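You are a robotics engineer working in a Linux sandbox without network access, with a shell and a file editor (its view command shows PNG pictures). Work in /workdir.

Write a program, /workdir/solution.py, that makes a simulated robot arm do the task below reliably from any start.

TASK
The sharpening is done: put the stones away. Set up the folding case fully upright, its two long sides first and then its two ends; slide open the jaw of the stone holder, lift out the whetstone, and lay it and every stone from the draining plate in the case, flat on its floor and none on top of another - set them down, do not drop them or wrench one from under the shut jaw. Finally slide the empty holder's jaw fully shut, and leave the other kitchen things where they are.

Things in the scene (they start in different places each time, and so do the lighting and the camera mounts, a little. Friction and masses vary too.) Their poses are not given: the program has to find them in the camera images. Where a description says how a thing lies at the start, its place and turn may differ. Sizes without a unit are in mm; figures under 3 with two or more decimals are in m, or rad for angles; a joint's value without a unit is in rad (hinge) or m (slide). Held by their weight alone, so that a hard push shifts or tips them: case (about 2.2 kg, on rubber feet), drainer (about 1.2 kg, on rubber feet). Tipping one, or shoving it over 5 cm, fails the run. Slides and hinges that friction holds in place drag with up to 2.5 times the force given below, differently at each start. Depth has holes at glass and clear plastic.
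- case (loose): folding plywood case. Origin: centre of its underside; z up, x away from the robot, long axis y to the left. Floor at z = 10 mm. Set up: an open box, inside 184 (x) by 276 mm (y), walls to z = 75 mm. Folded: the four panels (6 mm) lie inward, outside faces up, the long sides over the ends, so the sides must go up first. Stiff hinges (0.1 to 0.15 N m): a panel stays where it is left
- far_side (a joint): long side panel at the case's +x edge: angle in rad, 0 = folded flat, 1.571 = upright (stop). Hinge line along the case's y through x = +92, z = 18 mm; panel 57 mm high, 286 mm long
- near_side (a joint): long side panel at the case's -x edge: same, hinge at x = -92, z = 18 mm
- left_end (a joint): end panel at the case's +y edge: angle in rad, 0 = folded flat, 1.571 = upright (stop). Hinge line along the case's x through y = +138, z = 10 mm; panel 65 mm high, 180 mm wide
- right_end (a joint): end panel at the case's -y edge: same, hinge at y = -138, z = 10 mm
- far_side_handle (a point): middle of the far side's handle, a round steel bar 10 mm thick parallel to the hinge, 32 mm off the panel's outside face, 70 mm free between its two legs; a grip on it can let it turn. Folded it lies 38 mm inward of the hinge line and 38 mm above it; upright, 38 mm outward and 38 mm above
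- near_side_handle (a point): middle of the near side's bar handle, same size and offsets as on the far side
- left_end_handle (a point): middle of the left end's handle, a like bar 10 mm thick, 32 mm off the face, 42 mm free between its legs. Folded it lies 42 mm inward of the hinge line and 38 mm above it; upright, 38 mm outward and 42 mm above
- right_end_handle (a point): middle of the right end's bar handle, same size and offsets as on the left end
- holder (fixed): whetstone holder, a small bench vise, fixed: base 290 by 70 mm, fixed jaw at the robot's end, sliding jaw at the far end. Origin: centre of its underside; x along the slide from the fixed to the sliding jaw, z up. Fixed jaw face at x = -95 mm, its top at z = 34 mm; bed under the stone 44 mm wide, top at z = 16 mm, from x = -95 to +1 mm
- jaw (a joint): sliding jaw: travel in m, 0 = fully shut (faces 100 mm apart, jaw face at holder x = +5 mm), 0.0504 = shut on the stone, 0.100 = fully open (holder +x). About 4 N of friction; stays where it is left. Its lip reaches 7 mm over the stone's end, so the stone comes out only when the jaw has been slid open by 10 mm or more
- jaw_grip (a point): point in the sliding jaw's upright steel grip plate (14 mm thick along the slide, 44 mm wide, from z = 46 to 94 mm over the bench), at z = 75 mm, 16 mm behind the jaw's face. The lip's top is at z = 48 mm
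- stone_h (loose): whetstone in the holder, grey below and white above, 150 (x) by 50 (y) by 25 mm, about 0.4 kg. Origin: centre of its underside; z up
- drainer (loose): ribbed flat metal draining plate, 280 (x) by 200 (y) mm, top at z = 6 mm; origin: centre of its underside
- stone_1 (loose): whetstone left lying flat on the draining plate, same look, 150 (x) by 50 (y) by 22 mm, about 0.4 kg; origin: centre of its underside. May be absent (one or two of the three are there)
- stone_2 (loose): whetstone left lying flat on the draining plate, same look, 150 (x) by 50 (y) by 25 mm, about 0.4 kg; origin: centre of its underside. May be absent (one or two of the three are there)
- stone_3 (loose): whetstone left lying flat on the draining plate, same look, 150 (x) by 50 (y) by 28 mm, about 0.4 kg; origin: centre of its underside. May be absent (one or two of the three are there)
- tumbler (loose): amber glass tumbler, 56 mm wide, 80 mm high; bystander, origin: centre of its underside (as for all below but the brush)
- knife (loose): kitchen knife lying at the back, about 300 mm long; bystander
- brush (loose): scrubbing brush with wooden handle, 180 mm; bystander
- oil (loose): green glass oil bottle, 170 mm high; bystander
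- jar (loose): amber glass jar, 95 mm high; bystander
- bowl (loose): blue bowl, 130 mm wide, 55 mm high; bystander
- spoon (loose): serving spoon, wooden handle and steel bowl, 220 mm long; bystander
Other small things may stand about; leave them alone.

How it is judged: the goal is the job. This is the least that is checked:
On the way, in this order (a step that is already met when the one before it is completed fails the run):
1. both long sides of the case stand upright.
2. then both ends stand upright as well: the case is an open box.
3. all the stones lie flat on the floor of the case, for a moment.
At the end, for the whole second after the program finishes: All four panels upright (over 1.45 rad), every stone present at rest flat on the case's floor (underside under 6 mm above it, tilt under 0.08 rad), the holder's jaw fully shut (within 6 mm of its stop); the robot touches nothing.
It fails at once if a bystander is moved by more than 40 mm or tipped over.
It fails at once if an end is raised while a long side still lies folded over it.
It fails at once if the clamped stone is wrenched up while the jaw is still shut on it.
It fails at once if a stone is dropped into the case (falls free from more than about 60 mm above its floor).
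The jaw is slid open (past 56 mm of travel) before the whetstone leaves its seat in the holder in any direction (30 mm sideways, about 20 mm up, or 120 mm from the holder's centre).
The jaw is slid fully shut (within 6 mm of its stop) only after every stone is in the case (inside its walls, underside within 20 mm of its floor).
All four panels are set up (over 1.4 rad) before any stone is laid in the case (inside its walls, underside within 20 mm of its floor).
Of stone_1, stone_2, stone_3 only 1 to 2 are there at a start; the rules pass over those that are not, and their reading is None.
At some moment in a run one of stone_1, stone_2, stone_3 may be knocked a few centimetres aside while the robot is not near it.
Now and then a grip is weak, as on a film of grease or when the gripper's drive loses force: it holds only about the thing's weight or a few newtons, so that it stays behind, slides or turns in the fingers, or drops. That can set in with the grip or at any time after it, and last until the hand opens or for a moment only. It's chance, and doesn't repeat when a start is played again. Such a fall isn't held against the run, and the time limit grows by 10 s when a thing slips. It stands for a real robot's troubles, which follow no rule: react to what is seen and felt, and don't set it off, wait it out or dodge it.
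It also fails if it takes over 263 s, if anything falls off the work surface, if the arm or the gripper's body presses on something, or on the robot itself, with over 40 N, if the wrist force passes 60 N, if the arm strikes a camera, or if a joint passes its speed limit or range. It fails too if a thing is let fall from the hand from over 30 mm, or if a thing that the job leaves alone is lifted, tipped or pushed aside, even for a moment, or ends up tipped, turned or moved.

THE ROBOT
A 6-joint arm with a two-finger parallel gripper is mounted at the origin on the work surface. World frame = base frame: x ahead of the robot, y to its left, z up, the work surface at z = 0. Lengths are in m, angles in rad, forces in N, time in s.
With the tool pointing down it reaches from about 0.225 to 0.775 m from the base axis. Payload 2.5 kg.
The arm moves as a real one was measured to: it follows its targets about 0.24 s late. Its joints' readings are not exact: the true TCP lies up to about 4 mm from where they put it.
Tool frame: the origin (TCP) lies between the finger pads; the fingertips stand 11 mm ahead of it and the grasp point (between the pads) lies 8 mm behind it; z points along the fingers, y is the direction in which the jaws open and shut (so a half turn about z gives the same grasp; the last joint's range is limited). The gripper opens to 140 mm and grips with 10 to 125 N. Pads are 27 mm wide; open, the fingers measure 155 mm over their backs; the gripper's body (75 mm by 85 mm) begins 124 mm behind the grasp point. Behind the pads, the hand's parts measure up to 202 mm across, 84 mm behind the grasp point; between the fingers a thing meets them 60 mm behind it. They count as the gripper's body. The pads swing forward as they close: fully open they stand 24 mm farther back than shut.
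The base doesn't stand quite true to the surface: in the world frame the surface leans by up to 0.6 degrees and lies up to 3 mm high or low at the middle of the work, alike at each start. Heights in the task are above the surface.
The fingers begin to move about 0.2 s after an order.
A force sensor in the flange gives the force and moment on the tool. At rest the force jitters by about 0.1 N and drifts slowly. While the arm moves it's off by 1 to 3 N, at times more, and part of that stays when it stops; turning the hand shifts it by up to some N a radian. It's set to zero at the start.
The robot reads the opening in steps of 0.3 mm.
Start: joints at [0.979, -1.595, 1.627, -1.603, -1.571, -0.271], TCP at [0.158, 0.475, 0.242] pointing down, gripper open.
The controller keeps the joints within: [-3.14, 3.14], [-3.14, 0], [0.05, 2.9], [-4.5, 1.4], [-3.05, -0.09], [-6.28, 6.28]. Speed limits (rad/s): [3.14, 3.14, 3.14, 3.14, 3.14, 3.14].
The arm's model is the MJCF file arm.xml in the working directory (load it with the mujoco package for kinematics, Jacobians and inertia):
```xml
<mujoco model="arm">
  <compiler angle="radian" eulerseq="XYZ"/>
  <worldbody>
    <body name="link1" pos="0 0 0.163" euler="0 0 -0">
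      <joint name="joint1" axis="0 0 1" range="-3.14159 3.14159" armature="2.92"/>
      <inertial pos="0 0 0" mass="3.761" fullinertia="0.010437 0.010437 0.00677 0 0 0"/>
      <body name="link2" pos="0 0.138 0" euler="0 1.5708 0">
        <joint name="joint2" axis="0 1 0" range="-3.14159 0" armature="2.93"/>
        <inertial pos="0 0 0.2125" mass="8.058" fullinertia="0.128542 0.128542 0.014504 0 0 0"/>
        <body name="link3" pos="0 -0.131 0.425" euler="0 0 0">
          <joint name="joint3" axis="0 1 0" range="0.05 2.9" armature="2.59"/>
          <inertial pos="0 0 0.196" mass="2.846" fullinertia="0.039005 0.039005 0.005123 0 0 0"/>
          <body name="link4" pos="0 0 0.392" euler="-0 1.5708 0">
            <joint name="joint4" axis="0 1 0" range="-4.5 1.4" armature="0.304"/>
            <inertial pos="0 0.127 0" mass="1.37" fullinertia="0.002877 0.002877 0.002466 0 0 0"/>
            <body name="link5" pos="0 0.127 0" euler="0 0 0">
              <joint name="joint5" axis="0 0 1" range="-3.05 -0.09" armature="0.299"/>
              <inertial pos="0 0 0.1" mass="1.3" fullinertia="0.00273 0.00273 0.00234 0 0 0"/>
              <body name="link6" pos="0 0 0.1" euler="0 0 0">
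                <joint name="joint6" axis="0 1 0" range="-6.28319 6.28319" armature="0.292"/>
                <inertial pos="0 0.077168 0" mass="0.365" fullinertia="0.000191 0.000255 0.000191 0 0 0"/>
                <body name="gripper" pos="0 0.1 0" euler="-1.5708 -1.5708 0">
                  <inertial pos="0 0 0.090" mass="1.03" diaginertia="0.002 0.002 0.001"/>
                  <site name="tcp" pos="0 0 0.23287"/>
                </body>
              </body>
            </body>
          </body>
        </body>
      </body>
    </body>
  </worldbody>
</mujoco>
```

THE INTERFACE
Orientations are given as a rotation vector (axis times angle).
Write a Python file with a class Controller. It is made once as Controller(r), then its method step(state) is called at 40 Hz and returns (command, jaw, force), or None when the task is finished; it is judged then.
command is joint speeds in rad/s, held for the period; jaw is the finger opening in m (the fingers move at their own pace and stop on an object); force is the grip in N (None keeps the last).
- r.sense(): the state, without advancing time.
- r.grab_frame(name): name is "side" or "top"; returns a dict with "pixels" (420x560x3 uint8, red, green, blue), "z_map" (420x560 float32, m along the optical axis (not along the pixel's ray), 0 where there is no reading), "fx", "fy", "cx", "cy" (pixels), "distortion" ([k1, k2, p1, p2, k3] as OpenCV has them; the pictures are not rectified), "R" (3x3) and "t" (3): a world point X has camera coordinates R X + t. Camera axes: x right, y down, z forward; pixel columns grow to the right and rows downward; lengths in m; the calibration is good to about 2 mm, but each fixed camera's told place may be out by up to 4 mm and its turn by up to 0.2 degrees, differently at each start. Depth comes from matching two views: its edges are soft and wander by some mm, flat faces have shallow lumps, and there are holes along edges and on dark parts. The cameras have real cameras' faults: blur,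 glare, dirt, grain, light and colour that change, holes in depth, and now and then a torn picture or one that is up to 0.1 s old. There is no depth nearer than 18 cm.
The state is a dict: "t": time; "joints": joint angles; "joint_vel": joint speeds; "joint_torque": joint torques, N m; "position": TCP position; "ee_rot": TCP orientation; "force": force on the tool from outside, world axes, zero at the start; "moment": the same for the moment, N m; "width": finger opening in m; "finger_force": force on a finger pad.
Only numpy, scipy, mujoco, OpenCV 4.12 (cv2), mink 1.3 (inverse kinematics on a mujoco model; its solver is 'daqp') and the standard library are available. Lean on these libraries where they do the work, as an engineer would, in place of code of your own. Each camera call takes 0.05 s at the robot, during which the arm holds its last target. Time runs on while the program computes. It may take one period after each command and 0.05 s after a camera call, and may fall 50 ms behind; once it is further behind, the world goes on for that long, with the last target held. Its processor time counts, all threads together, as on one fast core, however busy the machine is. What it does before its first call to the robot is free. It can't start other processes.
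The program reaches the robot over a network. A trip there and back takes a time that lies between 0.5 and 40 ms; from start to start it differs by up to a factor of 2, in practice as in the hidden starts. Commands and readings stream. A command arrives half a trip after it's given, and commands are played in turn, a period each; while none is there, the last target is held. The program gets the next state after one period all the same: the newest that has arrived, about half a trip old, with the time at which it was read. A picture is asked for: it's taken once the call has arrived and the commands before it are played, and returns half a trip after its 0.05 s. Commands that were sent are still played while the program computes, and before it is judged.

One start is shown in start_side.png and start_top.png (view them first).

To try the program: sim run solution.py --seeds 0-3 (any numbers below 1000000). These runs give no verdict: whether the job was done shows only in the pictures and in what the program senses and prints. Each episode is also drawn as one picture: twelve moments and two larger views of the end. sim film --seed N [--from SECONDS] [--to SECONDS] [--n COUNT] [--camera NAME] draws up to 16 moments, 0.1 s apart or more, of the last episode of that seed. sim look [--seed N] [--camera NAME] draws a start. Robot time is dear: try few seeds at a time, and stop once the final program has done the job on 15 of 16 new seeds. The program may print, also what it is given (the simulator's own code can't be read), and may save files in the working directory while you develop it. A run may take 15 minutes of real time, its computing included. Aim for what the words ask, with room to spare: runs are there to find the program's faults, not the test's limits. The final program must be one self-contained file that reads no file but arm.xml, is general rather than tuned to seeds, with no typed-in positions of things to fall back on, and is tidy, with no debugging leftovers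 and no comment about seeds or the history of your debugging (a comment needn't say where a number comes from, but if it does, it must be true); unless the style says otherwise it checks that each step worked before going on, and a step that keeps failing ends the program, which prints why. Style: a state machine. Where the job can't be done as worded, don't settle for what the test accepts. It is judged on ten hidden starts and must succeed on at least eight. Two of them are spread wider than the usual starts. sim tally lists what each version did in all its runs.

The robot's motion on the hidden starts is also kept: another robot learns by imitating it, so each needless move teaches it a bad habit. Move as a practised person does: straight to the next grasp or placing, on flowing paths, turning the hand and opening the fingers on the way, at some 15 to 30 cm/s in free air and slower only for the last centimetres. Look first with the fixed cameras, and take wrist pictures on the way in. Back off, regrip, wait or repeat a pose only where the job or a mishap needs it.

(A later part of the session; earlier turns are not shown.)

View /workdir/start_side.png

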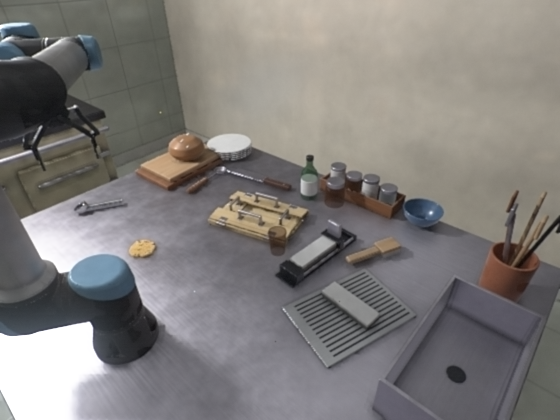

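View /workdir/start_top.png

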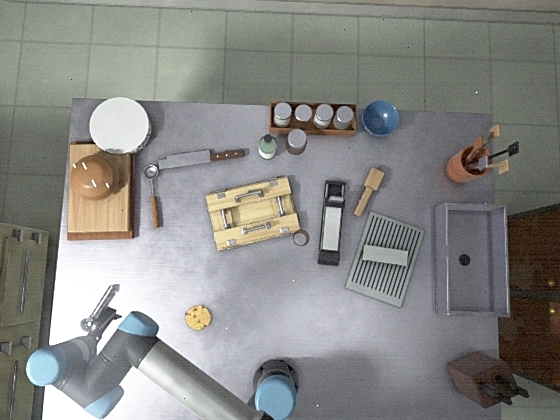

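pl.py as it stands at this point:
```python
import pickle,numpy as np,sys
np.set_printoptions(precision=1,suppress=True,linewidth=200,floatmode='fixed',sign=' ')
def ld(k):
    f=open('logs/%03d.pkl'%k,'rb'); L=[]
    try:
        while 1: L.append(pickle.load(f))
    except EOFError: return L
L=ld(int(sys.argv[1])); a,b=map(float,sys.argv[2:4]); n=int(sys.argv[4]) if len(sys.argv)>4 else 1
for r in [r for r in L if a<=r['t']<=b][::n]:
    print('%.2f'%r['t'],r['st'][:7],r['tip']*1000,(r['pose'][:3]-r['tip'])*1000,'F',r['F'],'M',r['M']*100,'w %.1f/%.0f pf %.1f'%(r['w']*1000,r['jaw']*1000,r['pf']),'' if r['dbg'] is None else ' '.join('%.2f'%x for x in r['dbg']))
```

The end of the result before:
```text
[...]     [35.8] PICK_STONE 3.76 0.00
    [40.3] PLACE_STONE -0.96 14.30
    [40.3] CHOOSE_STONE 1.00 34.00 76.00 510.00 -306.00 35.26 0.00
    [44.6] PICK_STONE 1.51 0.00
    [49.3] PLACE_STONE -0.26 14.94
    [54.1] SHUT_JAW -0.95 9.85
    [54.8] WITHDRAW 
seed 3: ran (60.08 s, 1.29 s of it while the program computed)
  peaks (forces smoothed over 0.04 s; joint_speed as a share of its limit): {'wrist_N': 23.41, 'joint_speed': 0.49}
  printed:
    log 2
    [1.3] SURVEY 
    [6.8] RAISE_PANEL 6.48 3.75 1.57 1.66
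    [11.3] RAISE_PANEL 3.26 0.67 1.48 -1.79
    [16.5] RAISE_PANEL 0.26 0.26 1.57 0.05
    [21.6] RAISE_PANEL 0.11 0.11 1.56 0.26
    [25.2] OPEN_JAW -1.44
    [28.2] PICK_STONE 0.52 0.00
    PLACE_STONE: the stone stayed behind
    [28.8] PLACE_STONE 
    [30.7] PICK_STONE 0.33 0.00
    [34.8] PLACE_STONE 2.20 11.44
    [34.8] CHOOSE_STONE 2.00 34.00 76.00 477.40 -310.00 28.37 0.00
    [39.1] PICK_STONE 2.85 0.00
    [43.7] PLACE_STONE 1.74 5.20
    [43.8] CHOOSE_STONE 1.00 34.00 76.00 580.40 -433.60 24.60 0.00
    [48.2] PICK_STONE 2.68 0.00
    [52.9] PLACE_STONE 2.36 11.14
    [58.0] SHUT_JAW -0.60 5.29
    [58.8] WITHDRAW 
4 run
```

```bash
cd /workdir; ls pics; python pl.py 2 28 29.3 1; python pl.py 3 13.2 16.1 2
cat > ends.py <<'E'
import cv2,sys,glob,numpy as np,os
ims=[]
for s in sys.argv[1:]:
    f=max(glob.glob('pics/film_*_%s.png'%s),key=os.path.getmtime); im=cv2.imread(f)[675:]
    im=np.hstack([im[80:340,130:500],im[130:390,760:1130]]); cv2.putText(im,s,(5,20),0,.7,(0,255,255),2); ims.append(im)
if len(ims)%2: ims.append(ims[0]*0)
cv2.imwrite('m.png',np.vstack([np.hstack(ims[i:i+2]) for i in range(0,len(ims),2)]))
E
python ends.py 0 1 2 3
```

View /workdir/m.png

```text
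film_25_0.png
film_26_3.png
film_27_3.png
film_31_3.png
film_31_4.png
film_31_5.png
film_31_6.png
film_35_0.png
film_35_1.png
film_35_2.png
film_35_3.png
28.00 PICK_ST [ 607.2 -136.8   20.9] [ 0.0 -0.1  0.1] F [ 0.1 -0.2 -0.0] M [-2.4  3.4  2.2] w 59.6/38 pf 0.0 
28.02 PICK_ST [ 607.2 -136.9   20.9] [ 0.0 -0.0  0.1] F [-0.3 -0.2  0.0] M [-1.1  4.6  2.1] w 57.3/35 pf 0.0 
28.05 PICK_ST [ 607.2 -136.9   20.9] [ 0.0 -0.0  0.1] F [-0.3  0.0 -0.0] M [-2.3  5.4  0.6] w 55.0/33 pf 0.0 
28.07 PICK_ST [ 607.2 -136.9   20.9] [ 0.0 -0.0  0.1] F [ 0.0 -0.1  0.1] M [-0.2  5.1  1.7] w 53.0/31 pf 0.0 
28.10 PICK_ST [ 607.2 -136.8   20.9] [ 0.0 -0.0  0.1] F [  0.1  11.2  10.0] M [403.0  -5.1  20.4] w 50.7/29 pf 5.4 
28.12 PICK_ST [ 607.5 -136.3   21.1] [-0.2 -0.5 -0.1] F [-3.3  4.0 11.4] M [ 156.3  131.3    0.9] w 49.3/26 pf 17.3 
28.15 PICK_ST [ 607.5 -136.5   21.3] [-0.2 -0.3 -0.3] F [-0.0  3.7  5.0] M [132.8   1.3  -1.1] w 49.0/24 pf 18.9 
28.18 PICK_ST [ 607.5 -136.5   21.2] [-0.2 -0.2 -0.2] F [-0.1  3.8  4.6] M [117.7   7.4  -0.0] w 49.0/22 pf 18.8 
28.20 PLACE_S [ 607.5 -136.4   21.3] [-0.2 -0.2 -0.3] F [ 0.8 -0.3 -2.3] M [ 107.6    5.9    0.3] w 49.0/0 pf 18.7 
28.23 PLACE_S [ 607.5 -136.5   21.3] [-0.2 -0.2 -0.1] F [ 0.0 -0.6 -0.7] M [100.2   4.5  -1.1] w 49.0/0 pf 18.7 
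28.25 PLACE_S [ 607.5 -136.5   21.3] [-0.1 -0.2  0.1] F [ 0.1 -0.5 -0.3] M [94.1  4.0 -0.6] w 49.0/0 pf 18.7 
28.27 PLACE_S [ 607.5 -136.5   21.2] [ 0.2 -0.2  0.6] F [-0.2 -0.3 -0.1] M [86.9  5.7 -0.6] w 49.0/0 pf 18.7 
28.30 PLACE_S [ 607.5 -136.4   21.3] [ 0.6 -0.4  1.4] F [-0.1 -0.1 -0.2] M [78.8  3.7 -1.4] w 49.0/0 pf 18.7 
28.32 PLACE_S [ 607.5 -136.4   21.2] [ 1.2 -0.5  2.5] F [ 0.4 -0.5 -1.1] M [59.0 -7.6  6.0] w 49.0/0 pf 18.6 
28.35 PLACE_S [ 607.4 -136.4   21.2] [ 1.8 -0.6  4.0] F [ 0.7 -0.5 -2.7] M [ 42.8 -22.2   5.7] w 49.0/0 pf 18.4 
28.38 PLACE_S [ 607.5 -136.4   21.4] [ 2.2 -0.6  5.6] F [-0.1 -0.7 -3.3] M [22.7 -3.2  3.4] w 49.0/0 pf 18.2 
28.40 PLACE_S [ 607.5 -136.5   21.6] [ 2.7 -0.7  7.6] F [-0.6 -0.2 -1.9] M [ 26.4  13.8   2.6] w 49.0/0 pf 18.1 
28.43 PLACE_S [ 607.7 -136.5   22.1] [ 2.8 -0.7  9.9] F [-0.3  0.1 -0.5] M [ 26.0  20.7   4.3] w 49.0/0 pf 18.1 
28.45 PLACE_S [ 608.0 -136.5   22.9] [ 2.7 -0.7 12.2] F [-0.2  0.5 -0.7] M [ 24.4  19.8   3.2] w 49.0/0 pf 18.1 
28.48 PLACE_S [ 608.4 -136.6   24.1] [ 2.5 -0.7 14.9] F [-0.4 -0.0 -0.2] M [ 20.8  16.1   3.9] w 49.0/0 pf 18.1 
28.50 PLACE_S [ 608.9 -136.7   25.6] [ 2.2 -0.6 17.5] F [ 0.3 -0.1 -0.2] M [ 16.9  12.2   3.6] w 49.0/0 pf 18.1 
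28.52 PLACE_S [ 609.3 -136.8   27.5] [ 1.9 -0.5 20.4] F [ 0.5  0.3 -0.5] M [ 15.1   6.7   2.1] w 49.0/0 pf 18.1 
28.55 PLACE_S [ 609.7 -136.8   29.9] [ 1.5 -0.5 23.2] F [ 0.3 -0.5 -0.4] M [12.7  4.5 -0.8] w 48.7/0 pf 18.1 
28.57 PLACE_S [ 610.0 -136.9   32.8] [ 1.3 -0.4 26.1] F [ 0.5  0.0 -0.3] M [ 9.2  5.6  1.5] w 48.7/0 pf 18.1 
28.60 PLACE_S [ 610.3 -137.0   36.2] [ 1.0 -0.4 28.7] F [-0.1 -0.8 -0.2] M [ 10.4   2.0   1.1] w 48.2/0 pf 17.9 
28.62 PLACE_S [ 610.5 -137.0   40.1] [ 0.7 -0.3 29.9] F [-0.0 -0.3  2.7] M [ 6.3  1.9 -0.7] w 39.9/0 pf 0.0 
28.65 PLACE_S [ 610.7 -137.1   44.5] [ 0.5 -0.2 29.7] F [-0.6 -1.8  2.0] M [-1.8  2.9  0.1] w 29.6/0 pf 0.0 
28.68 PLACE_S [ 610.9 -137.2   49.5] [ 0.4 -0.1 28.2] F [-1.3 -0.8  1.8] M [-2.7  3.6  0.9] w 19.7/0 pf 0.0 
28.70 PLACE_S [ 610.9 -137.2   54.8] [ 0.3 -0.1 25.4] F [-0.5  0.3  2.4] M [-0.5  3.9  0.3] w 9.4/0 pf 0.0 
28.73 PLACE_S [ 611.1 -137.3   60.4] [ 0.2 -0.0 21.5] F [-0.4 -0.3  4.4] M [-1.1  3.9  2.2] w 2.0/0 pf 0.0 
28.75 PLACE_S [ 611.3 -137.4   65.7] [-0.0  0.1 17.0] F [ 0.8 -0.3  5.1] M [-0.9  3.5  0.6] w 0.3/0 pf 0.0 
28.77 PLACE_S [ 611.4 -137.4   70.6] [-0.2  0.1 12.2] F [ 0.0 -0.7  6.8] M [-1.8  3.9  2.3] w 0.0/0 pf 0.0 
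28.80 PICK_ST [ 611.5 -137.5   74.7] [-0.3  0.2  8.0] F [-0.8 -0.5  6.7] M [-0.4  4.0  1.6] w 0.0/76 pf 0.0 
28.82 PICK_ST [ 611.6 -137.5   78.1] [-0.4  0.1  4.7] F [-0.9 -0.2  5.3] M [-0.6  2.6  1.3] w 0.0/76 pf 0.0 
28.85 PICK_ST [ 611.7 -137.5   80.6] [-0.4  0.2  2.2] F [-0.9 -1.3  6.0] M [-2.2  3.8  2.4] w 0.0/76 pf 0.0 
28.88 PICK_ST [ 611.7 -137.5   82.3] [-0.5  0.1  0.5] F [-0.1 -0.3  5.5] M [-1.8  3.6  0.9] w 0.0/76 pf 0.0 
28.90 PICK_ST [ 611.7 -137.5   83.2] [-0.4  0.2 -0.4] F [-0.1 -0.4  5.0] M [-0.8  4.3  1.5] w 0.0/76 pf 0.0 
28.93 PICK_ST [ 611.6 -137.4   83.7] [-0.3  0.1 -0.9] F [-0.5 -0.9  4.4] M [-0.2  4.3 -0.2] w 0.0/76 pf 0.0 
28.95 PICK_ST [ 611.5 -137.4   83.8] [-0.2  0.1 -1.0] F [-0.4 -1.2  4.4] M [ 0.1  3.9  1.3] w 0.0/76 pf 0.0 
28.98 PICK_ST [ 611.4 -137.4   83.8] [-0.2  0.0 -1.0] F [-0.6 -1.0  4.1] M [ 0.0  6.2  1.3] w 0.0/76 pf 0.0 
29.00 PICK_ST [ 611.3 -137.3   83.7] [-0.1  0.0 -1.0] F [-0.3 -0.8  4.2] M [-0.5  4.2  2.3] w 0.0/76 pf 0.0 
29.02 PICK_ST [ 611.3 -137.3   83.6] [-0.1  0.0 -0.9] F [-0.0 -0.7  4.0] M [-2.1  2.9  0.8] w 0.9/76 pf 0.0 
29.05 PICK_ST [ 611.3 -137.3   83.6] [-0.0  0.0 -0.8] F [-0.5 -0.7  4.0] M [-1.5  3.9  1.3] w 6.0/76 pf 0.0 
29.07 PICK_ST [ 611.2 -137.3   83.4] [ 0.0 -0.0 -0.6] F [-0.6 -0.9  3.8] M [-1.1  4.2  2.3] w 12.0/76 pf 0.0 
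29.10 PICK_ST [ 611.2 -137.3   83.3] [ 0.0 -0.0 -0.5] F [-0.4 -0.7  4.2] M [-1.2  6.4  0.8] w 18.2/76 pf 0.0 
29.12 PICK_ST [ 611.2 -137.3   83.2] [ 0.0 -0.0 -0.5] F [-0.7 -0.7  4.2] M [-0.1  5.1  0.8] w 24.5/76 pf 0.0 
29.15 PICK_ST [ 611.2 -137.3   83.1] [ 0.1 -0.0 -0.3] F [-0.7 -0.4  4.0] M [ 0.1  5.1  2.3] w 30.8/76 pf 0.0 
29.18 PICK_ST [ 611.2 -137.3   83.1] [ 0.0 -0.0 -0.3] F [-0.5 -0.6  4.0] M [-0.5  4.3  2.2] w 37.0/76 pf 0.0 
29.20 PICK_ST [ 611.2 -137.3   83.0] [ 0.0 -0.1 -0.3] F [-0.7 -0.5  4.0] M [ 0.3  5.7  1.0] w 43.3/76 pf 0.0 
29.23 PICK_ST [ 611.2 -137.3   83.0] [ 0.0 -0.0 -0.2] F [-0.7 -0.4  4.1] M [-0.7  5.5 -0.2] w 49.3/76 pf 0.0 
29.25 PICK_ST [ 611.2 -137.3   82.9] [ 0.1  0.0 -0.1] F [-0.7 -0.2  4.2] M [-0.7  5.2  0.9] w 55.6/76 pf 0.0 
29.27 PICK_ST [ 611.2 -137.3   82.9] [ 0.0 -0.0 -0.1] F [-0.7 -0.9  4.3] M [-0.8  3.8  0.3] w 61.8/76 pf 0.0 
29.30 PICK_ST [ 611.2 -137.3   82.9] [ 0.0 -0.0 -0.1] F [ 0.1  0.0  0.2] M [-0.2  4.8  1.5] w 68.1/76 pf 0.0 
13.21 RAISE_P [ 481.3  404.1   34.3] [ 0.1 -0.0 -2.3] F [ 0.3 -0.0  0.3] M [  4.5   2.1 -16.6] w 45.9/44 pf 0.0 
13.26 RAISE_P [ 481.2  404.0   32.6] [ 0.1  0.1 -0.6] F [ 0.2  0.3 -0.7] M [  4.0   1.7 -17.9] w 45.9/39 pf 0.0 
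13.31 RAISE_P [ 481.2  404.0   31.8] [ 0.1  0.1  0.2] F [-0.1 -0.1  0.2] M [  4.1   2.5 -16.8] w 45.9/35 pf 0.0 
13.36 RAISE_P [ 481.3  404.0   31.6] [ 0.1  0.0  0.4] F [-0.1 -0.3  0.3] M [  2.4   1.9 -17.3] w 45.9/30 pf 0.0 
13.41 RAISE_P [ 481.3  404.0   31.6] [ 0.0  0.0  0.4] F [-0.2 -0.5  0.0] M [  2.8   2.3 -19.0] w 45.9/26 pf 0.0 
13.46 RAISE_P [ 481.3  404.1   31.7] [ 0.0 -0.0  0.3] F [ 0.1 -0.1  0.3] M [  3.6   1.7 -17.1] w 44.2/21 pf 0.0 
13.51 RAISE_P [ 481.4  404.0   31.8] [-0.0  0.0  0.2] F [-0.2  0.1  0.6] M [  2.9   1.8 -18.6] w 39.6/17 pf 0.0 
13.56 RAISE_P [ 481.4  404.1   31.9] [-0.0  0.0  0.1] F [-0.0 -0.0  0.4] M [  2.9   2.1 -17.8] w 35.3/12 pf 0.0 
13.61 RAISE_P [ 481.4  404.1   31.9] [-0.0 -0.0  0.1] F [ 0.2 -0.1  0.1] M [  4.3   2.5 -17.5] w 30.8/8 pf 0.0 
13.66 RAISE_P [ 481.4  404.1   32.0] [-0.0 -0.0  0.0] F [ 0.3 -1.5  0.8] M [-52.4  -5.6 -16.7] w 26.2/3 pf 0.9 
13.71 RAISE_P [ 481.7  403.0   32.1] [ 0.2 -1.4 -0.1] F [ -0.0 -12.6   5.7] M [-400.3   -2.3  -17.7] w 21.9/0 pf 5.6 
13.76 RAISE_P [ 482.0  402.6   32.2] [ 0.2 -2.6 -0.2] F [ 1.6 -9.7  4.7] M [-308.6  -50.1  -15.7] w 17.4/0 pf 4.5 
13.81 RAISE_P [ 482.3  402.2   32.3] [-0.3 -1.1 -0.3] F [ 1.9 -6.2  3.0] M [-195.0  -48.4  -16.5] w 12.8/0 pf 3.0 
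13.86 RAISE_P [ 482.5  400.8   32.3] [-0.5  0.3 -0.3] F [ 0.7 -1.8  2.3] M [-51.2 -18.6  -8.8] w 9.1/0 pf 10.7 
13.91 RAISE_P [ 482.5  400.7   32.4] [-0.5  0.3 -0.4] F [ 1.2 -1.1  1.2] M [-29.7 -59.7  -9.5] w 9.1/0 pf 10.6 
13.96 RAISE_P [ 482.5  400.7   32.3] [-0.6  0.6  0.1] F [ 0.9 -1.4  1.4] M [-49.4 -61.7  -8.8] w 9.1/0 pf 10.6 0.01 0.03 2.06 0.04
14.01 RAISE_P [ 482.5  400.7   32.3] [-0.7  1.4  1.0] F [ 1.3 -1.5  1.5] M [-55.0 -62.4 -10.1] w 9.1/0 pf 10.6 0.03 0.15 2.28 0.09
14.06 RAISE_P [ 482.4  400.8   32.3] [-0.9  2.6  2.4] F [ 2.2 -1.7 -0.8] M [-63.2 -91.5 -10.6] w 9.1/0 pf 10.4 0.07 2.16 0.91 0.11
14.11 RAISE_P [ 482.4  401.0   32.6] [-1.3  4.3  3.9] F [ 3.5 -2.5 -2.8] M [ -70.1 -127.8  -11.0] w 9.1/0 pf 10.3 0.11 4.29 0.04 0.11
14.16 RAISE_P [ 482.2  401.7   33.4] [-1.7  6.2  5.3] F [ 4.0 -2.4 -2.9] M [ -87.1 -137.1   -9.9] w 9.1/0 pf 10.2 0.17 4.31 -0.27 0.11
14.21 RAISE_P [ 481.9  402.9   34.7] [-2.1  8.1  6.4] F [ 4.0 -4.1 -2.1] M [-123.0 -133.3   -9.9] w 9.1/0 pf 10.3 0.24 5.20 0.98 0.12
14.26 RAISE_P [ 481.5  404.7   36.5] [-2.5  9.9  6.9] F [ 3.0 -6.2 -0.4] M [-167.3 -121.9   -8.1] w 9.1/0 pf 10.4 0.32 6.05 2.99 0.17
14.31 RAISE_P [ 481.1  407.1   38.7] [-2.9 11.1  6.7] F [ 3.1 -7.5  0.9] M [-225.8 -106.6   -8.5] w 9.1/0 pf 10.5 0.39 6.86 4.27 0.25
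14.36 RAISE_P [ 480.5  410.0   41.1] [-3.2 12.0  6.1] F [ 1.4 -8.9  3.7] M [-281.1  -79.3   -9.4] w 9.1/0 pf 10.7 0.47 7.11 6.65 0.37
14.41 RAISE_P [ 479.8  413.4   43.6] [-3.4 12.5  5.2] F [ 1.3 -9.4  6.6] M [-325.1  -50.2  -10.4] w 9.1/0 pf 10.9 0.54 7.19 9.05 0.55
14.46 RAISE_P [ 479.1  417.1   45.9] [-3.5 12.9  4.2] F [  0.0 -10.0   8.4] M [-354.5  -23.0  -10.2] w 9.1/0 pf 11.0 0.62 7.77 10.26 0.74
14.51 RAISE_P [ 478.2  420.9   47.9] [-3.6 13.1  3.1] F [ -0.3 -10.5  10.6] M [-366.0    3.4  -10.4] w 9.1/0 pf 11.1 0.69 8.62 11.96 0.98
14.56 RAISE_P [ 477.4  425.0   49.7] [-3.7 13.2  2.0] F [-0.1 -7.8  9.6] M [-287.8  -13.3   -9.9] w 9.1/0 pf 10.9 0.77 6.95 10.07 1.19
14.61 RAISE_P [ 476.5  429.2   50.9] [-3.7 13.2  1.1] F [ 1.3 -6.8  8.1] M [-233.4  -44.8   -9.7] w 9.1/0 pf 10.8 0.84 7.03 8.05 1.35
14.66 RAISE_P [ 475.5  433.5   51.9] [-3.7 13.1  0.0] F [ 2.2 -6.8  5.9] M [-202.2  -68.1   -8.0] w 9.1/0 pf 10.5 0.92 7.56 5.30 1.47
14.71 RAISE_P [ 474.5  437.8   52.5] [-3.7 13.1 -1.0] F [ 2.2 -5.1  5.7] M [-170.1  -75.3   -9.9] w 9.1/0 pf 10.5 0.99 6.34 4.79 1.56
14.76 RAISE_P [ 473.5  442.1   52.7] [-3.6 13.0 -2.0] F [ 2.4 -4.4  5.5] M [-151.2  -80.3   -8.0] w 9.1/0 pf 10.5 1.07 6.01 4.27 1.65
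14.81 RAISE_P [ 472.6  446.5   52.6] [-3.6 12.8 -3.0] F [ 2.4 -4.5  4.4] M [-136.0  -86.2   -9.0] w 9.1/0 pf 10.4 1.14 6.06 2.72 1.71
14.86 RAISE_P [ 471.6  450.7   52.2] [-3.5 12.1 -3.9] F [ 2.3 -4.2  5.2] M [-123.5  -86.7   -9.1] w 9.1/0 pf 10.3 1.21 6.20 3.10 1.77
14.91 RAISE_P [ 470.6  455.0   51.4] [-3.1 10.7 -4.2] F [ 2.0 -3.9  4.8] M [-113.1  -86.2  -10.1] w 9.1/0 pf 10.2 1.27 5.84 2.63 1.82
14.96 RAISE_P [ 469.7  459.1   50.3] [-2.8  9.0 -4.3] F [ 2.4 -4.0  3.4] M [-98.5 -98.5  -8.3] w 9.1/0 pf 10.2 1.31 5.51 0.94 1.85
15.01 RAISE_P [ 468.9  462.6   49.0] [-2.4  7.4 -4.1] F [ 2.6 -3.6  3.7] M [-87.7 -99.2  -8.7] w 9.1/0 pf 10.1 1.35 5.37 1.23 1.88
15.06 RAISE_P [ 468.2  465.6   47.7] [-2.0  6.0 -3.7] F [ 3.0 -1.7  3.2] M [ -77.1 -100.5   -9.3] w 9.1/0 pf 10.1 1.38 3.68 1.51 1.90
15.11 RAISE_P [ 467.6  468.0   46.5] [-1.7  4.9 -3.3] F [ 2.5 -3.6  3.9] M [-72.5 -99.3  -6.8] w 9.1/0 pf 10.1 1.41 5.55 1.09 1.92
15.16 RAISE_P [ 467.1  470.0   45.4] [-1.5  4.0 -2.9] F [ 2.6 -2.4  3.0] M [ -71.2 -103.8   -8.2] w 9.1/0 pf 10.1 1.43 4.06 0.83 1.94
15.21 RAISE_P [ 466.8  471.7   44.5] [-1.3  3.2 -2.6] F [ 2.3 -2.6  2.5] M [-68.1 -97.1  -9.2] w 9.1/0 pf 10.1 1.45 3.92 0.25 1.95
15.26 RAISE_P [ 466.5  472.9   43.6] [-1.2  2.6 -2.2] F [ 2.9 -2.0  2.3] M [-67.4 -99.1  -8.3] w 9.1/0 pf 10.1 1.46 3.50 0.34 1.95
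15.31 RAISE_P [ 466.3  474.0   43.0] [-1.1  2.2 -2.0] F [ 2.3 -2.1  2.5] M [-66.7 -92.9  -7.6] w 9.1/0 pf 10.0 1.48 3.56 0.50 1.96
15.36 RAISE_P [ 466.0  474.8   42.3] [-1.0  2.0 -1.9] F [ 3.0 -3.1  2.8] M [-71.1 -93.6  -8.0] w 9.1/0 pf 10.0 1.49 4.63 0.02 1.96
15.41 RAISE_P [ 465.9  475.5   41.8] [-1.0  1.9 -1.8] F [ 2.6 -2.1  3.1] M [-63.5 -87.6  -7.8] w 9.1/0 pf 10.0 1.51 4.00 0.74 1.97
15.46 RAISE_P [ 465.7  476.2   41.3] [-1.0  2.0 -1.8] F [ 2.6 -2.8  3.1] M [-64.6 -88.8  -7.5] w 9.1/0 pf 10.0 1.52 4.50 0.28 1.99
15.51 RAISE_P [ 465.6  476.8   40.8] [-1.0  1.9 -1.9] F [ 2.6 -2.5  3.0] M [-70.3 -86.9  -7.0] w 9.1/0 pf 10.0 1.53 4.25 0.38 2.00
15.56 RAISE_P [ 465.5  477.4   40.3] [-1.0  1.9 -1.9] F [ 2.3 -3.1  2.7] M [-74.8 -87.5  -8.2] w 9.1/0 pf 10.0 1.55 4.41 -0.23 1.99
15.61 RAISE_P [ 465.3  478.0   39.9] [-1.0  1.9 -2.0] F [ 2.1 -2.8  2.6] M [-73.1 -86.3  -7.8] w 9.1/0 pf 10.0 1.56 4.13 -0.17 1.99
15.66 RAISE_P [ 465.3  478.5   39.4] [ 0.0  0.0  0.0] F [-0.1 -7.8 10.8] M [-248.0  -17.7   -8.1] w 9.1/0 pf 10.6 1.58 12.92 2.88 2.03
15.71 RAISE_P [ 465.3  478.7   39.2] [-0.0 -0.2  0.2] F [ -2.2 -12.3  16.5] M [-400.6   39.4   -9.9] w 9.1/28 pf 11.2 
15.76 RAISE_P [ 465.4  478.6   39.3] [-0.1 -0.1  0.1] F [ -3.0 -11.1  14.5] M [-391.7   68.8   -8.0] w 9.1/28 pf 11.1 
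15.81 RAISE_P [ 465.5  478.3   39.6] [-0.2  0.2 -0.2] F [-1.4 -5.2  3.9] M [-167.4   35.8   -8.0] w 9.1/28 pf 10.1 
15.86 RAISE_P [ 465.5  478.2   39.6] [-0.2  0.2 -0.2] F [-1.9 -3.9  3.0] M [-122.1   31.7   -6.1] w 9.1/28 pf 10.0 
15.91 RAISE_P [ 465.5  478.2   39.7] [-0.2  0.2 -0.3] F [-1.5 -3.1  2.6] M [-105.1   22.8   -7.1] w 9.1/28 pf 10.0 
15.96 RAISE_P [ 465.4  478.4   39.6] [-0.1  0.0 -0.2] F [-1.1 -0.5 -0.1] M [  4.0   1.4 -16.4] w 19.1/28 pf 0.0 
16.01 RAISE_P [ 464.5  482.2   39.5] [-0.1  0.0  0.0] F [-0.0 -0.2  0.0] M [  2.8   0.9 -15.7] w 27.6/28 pf 0.0 
16.06 RAISE_P [ 464.5  482.3   39.4] [-0.0  0.0  0.9] F [ 0.2 -0.1 -0.1] M [  2.3   1.9 -16.2] w 27.9/28 pf 0.0
```

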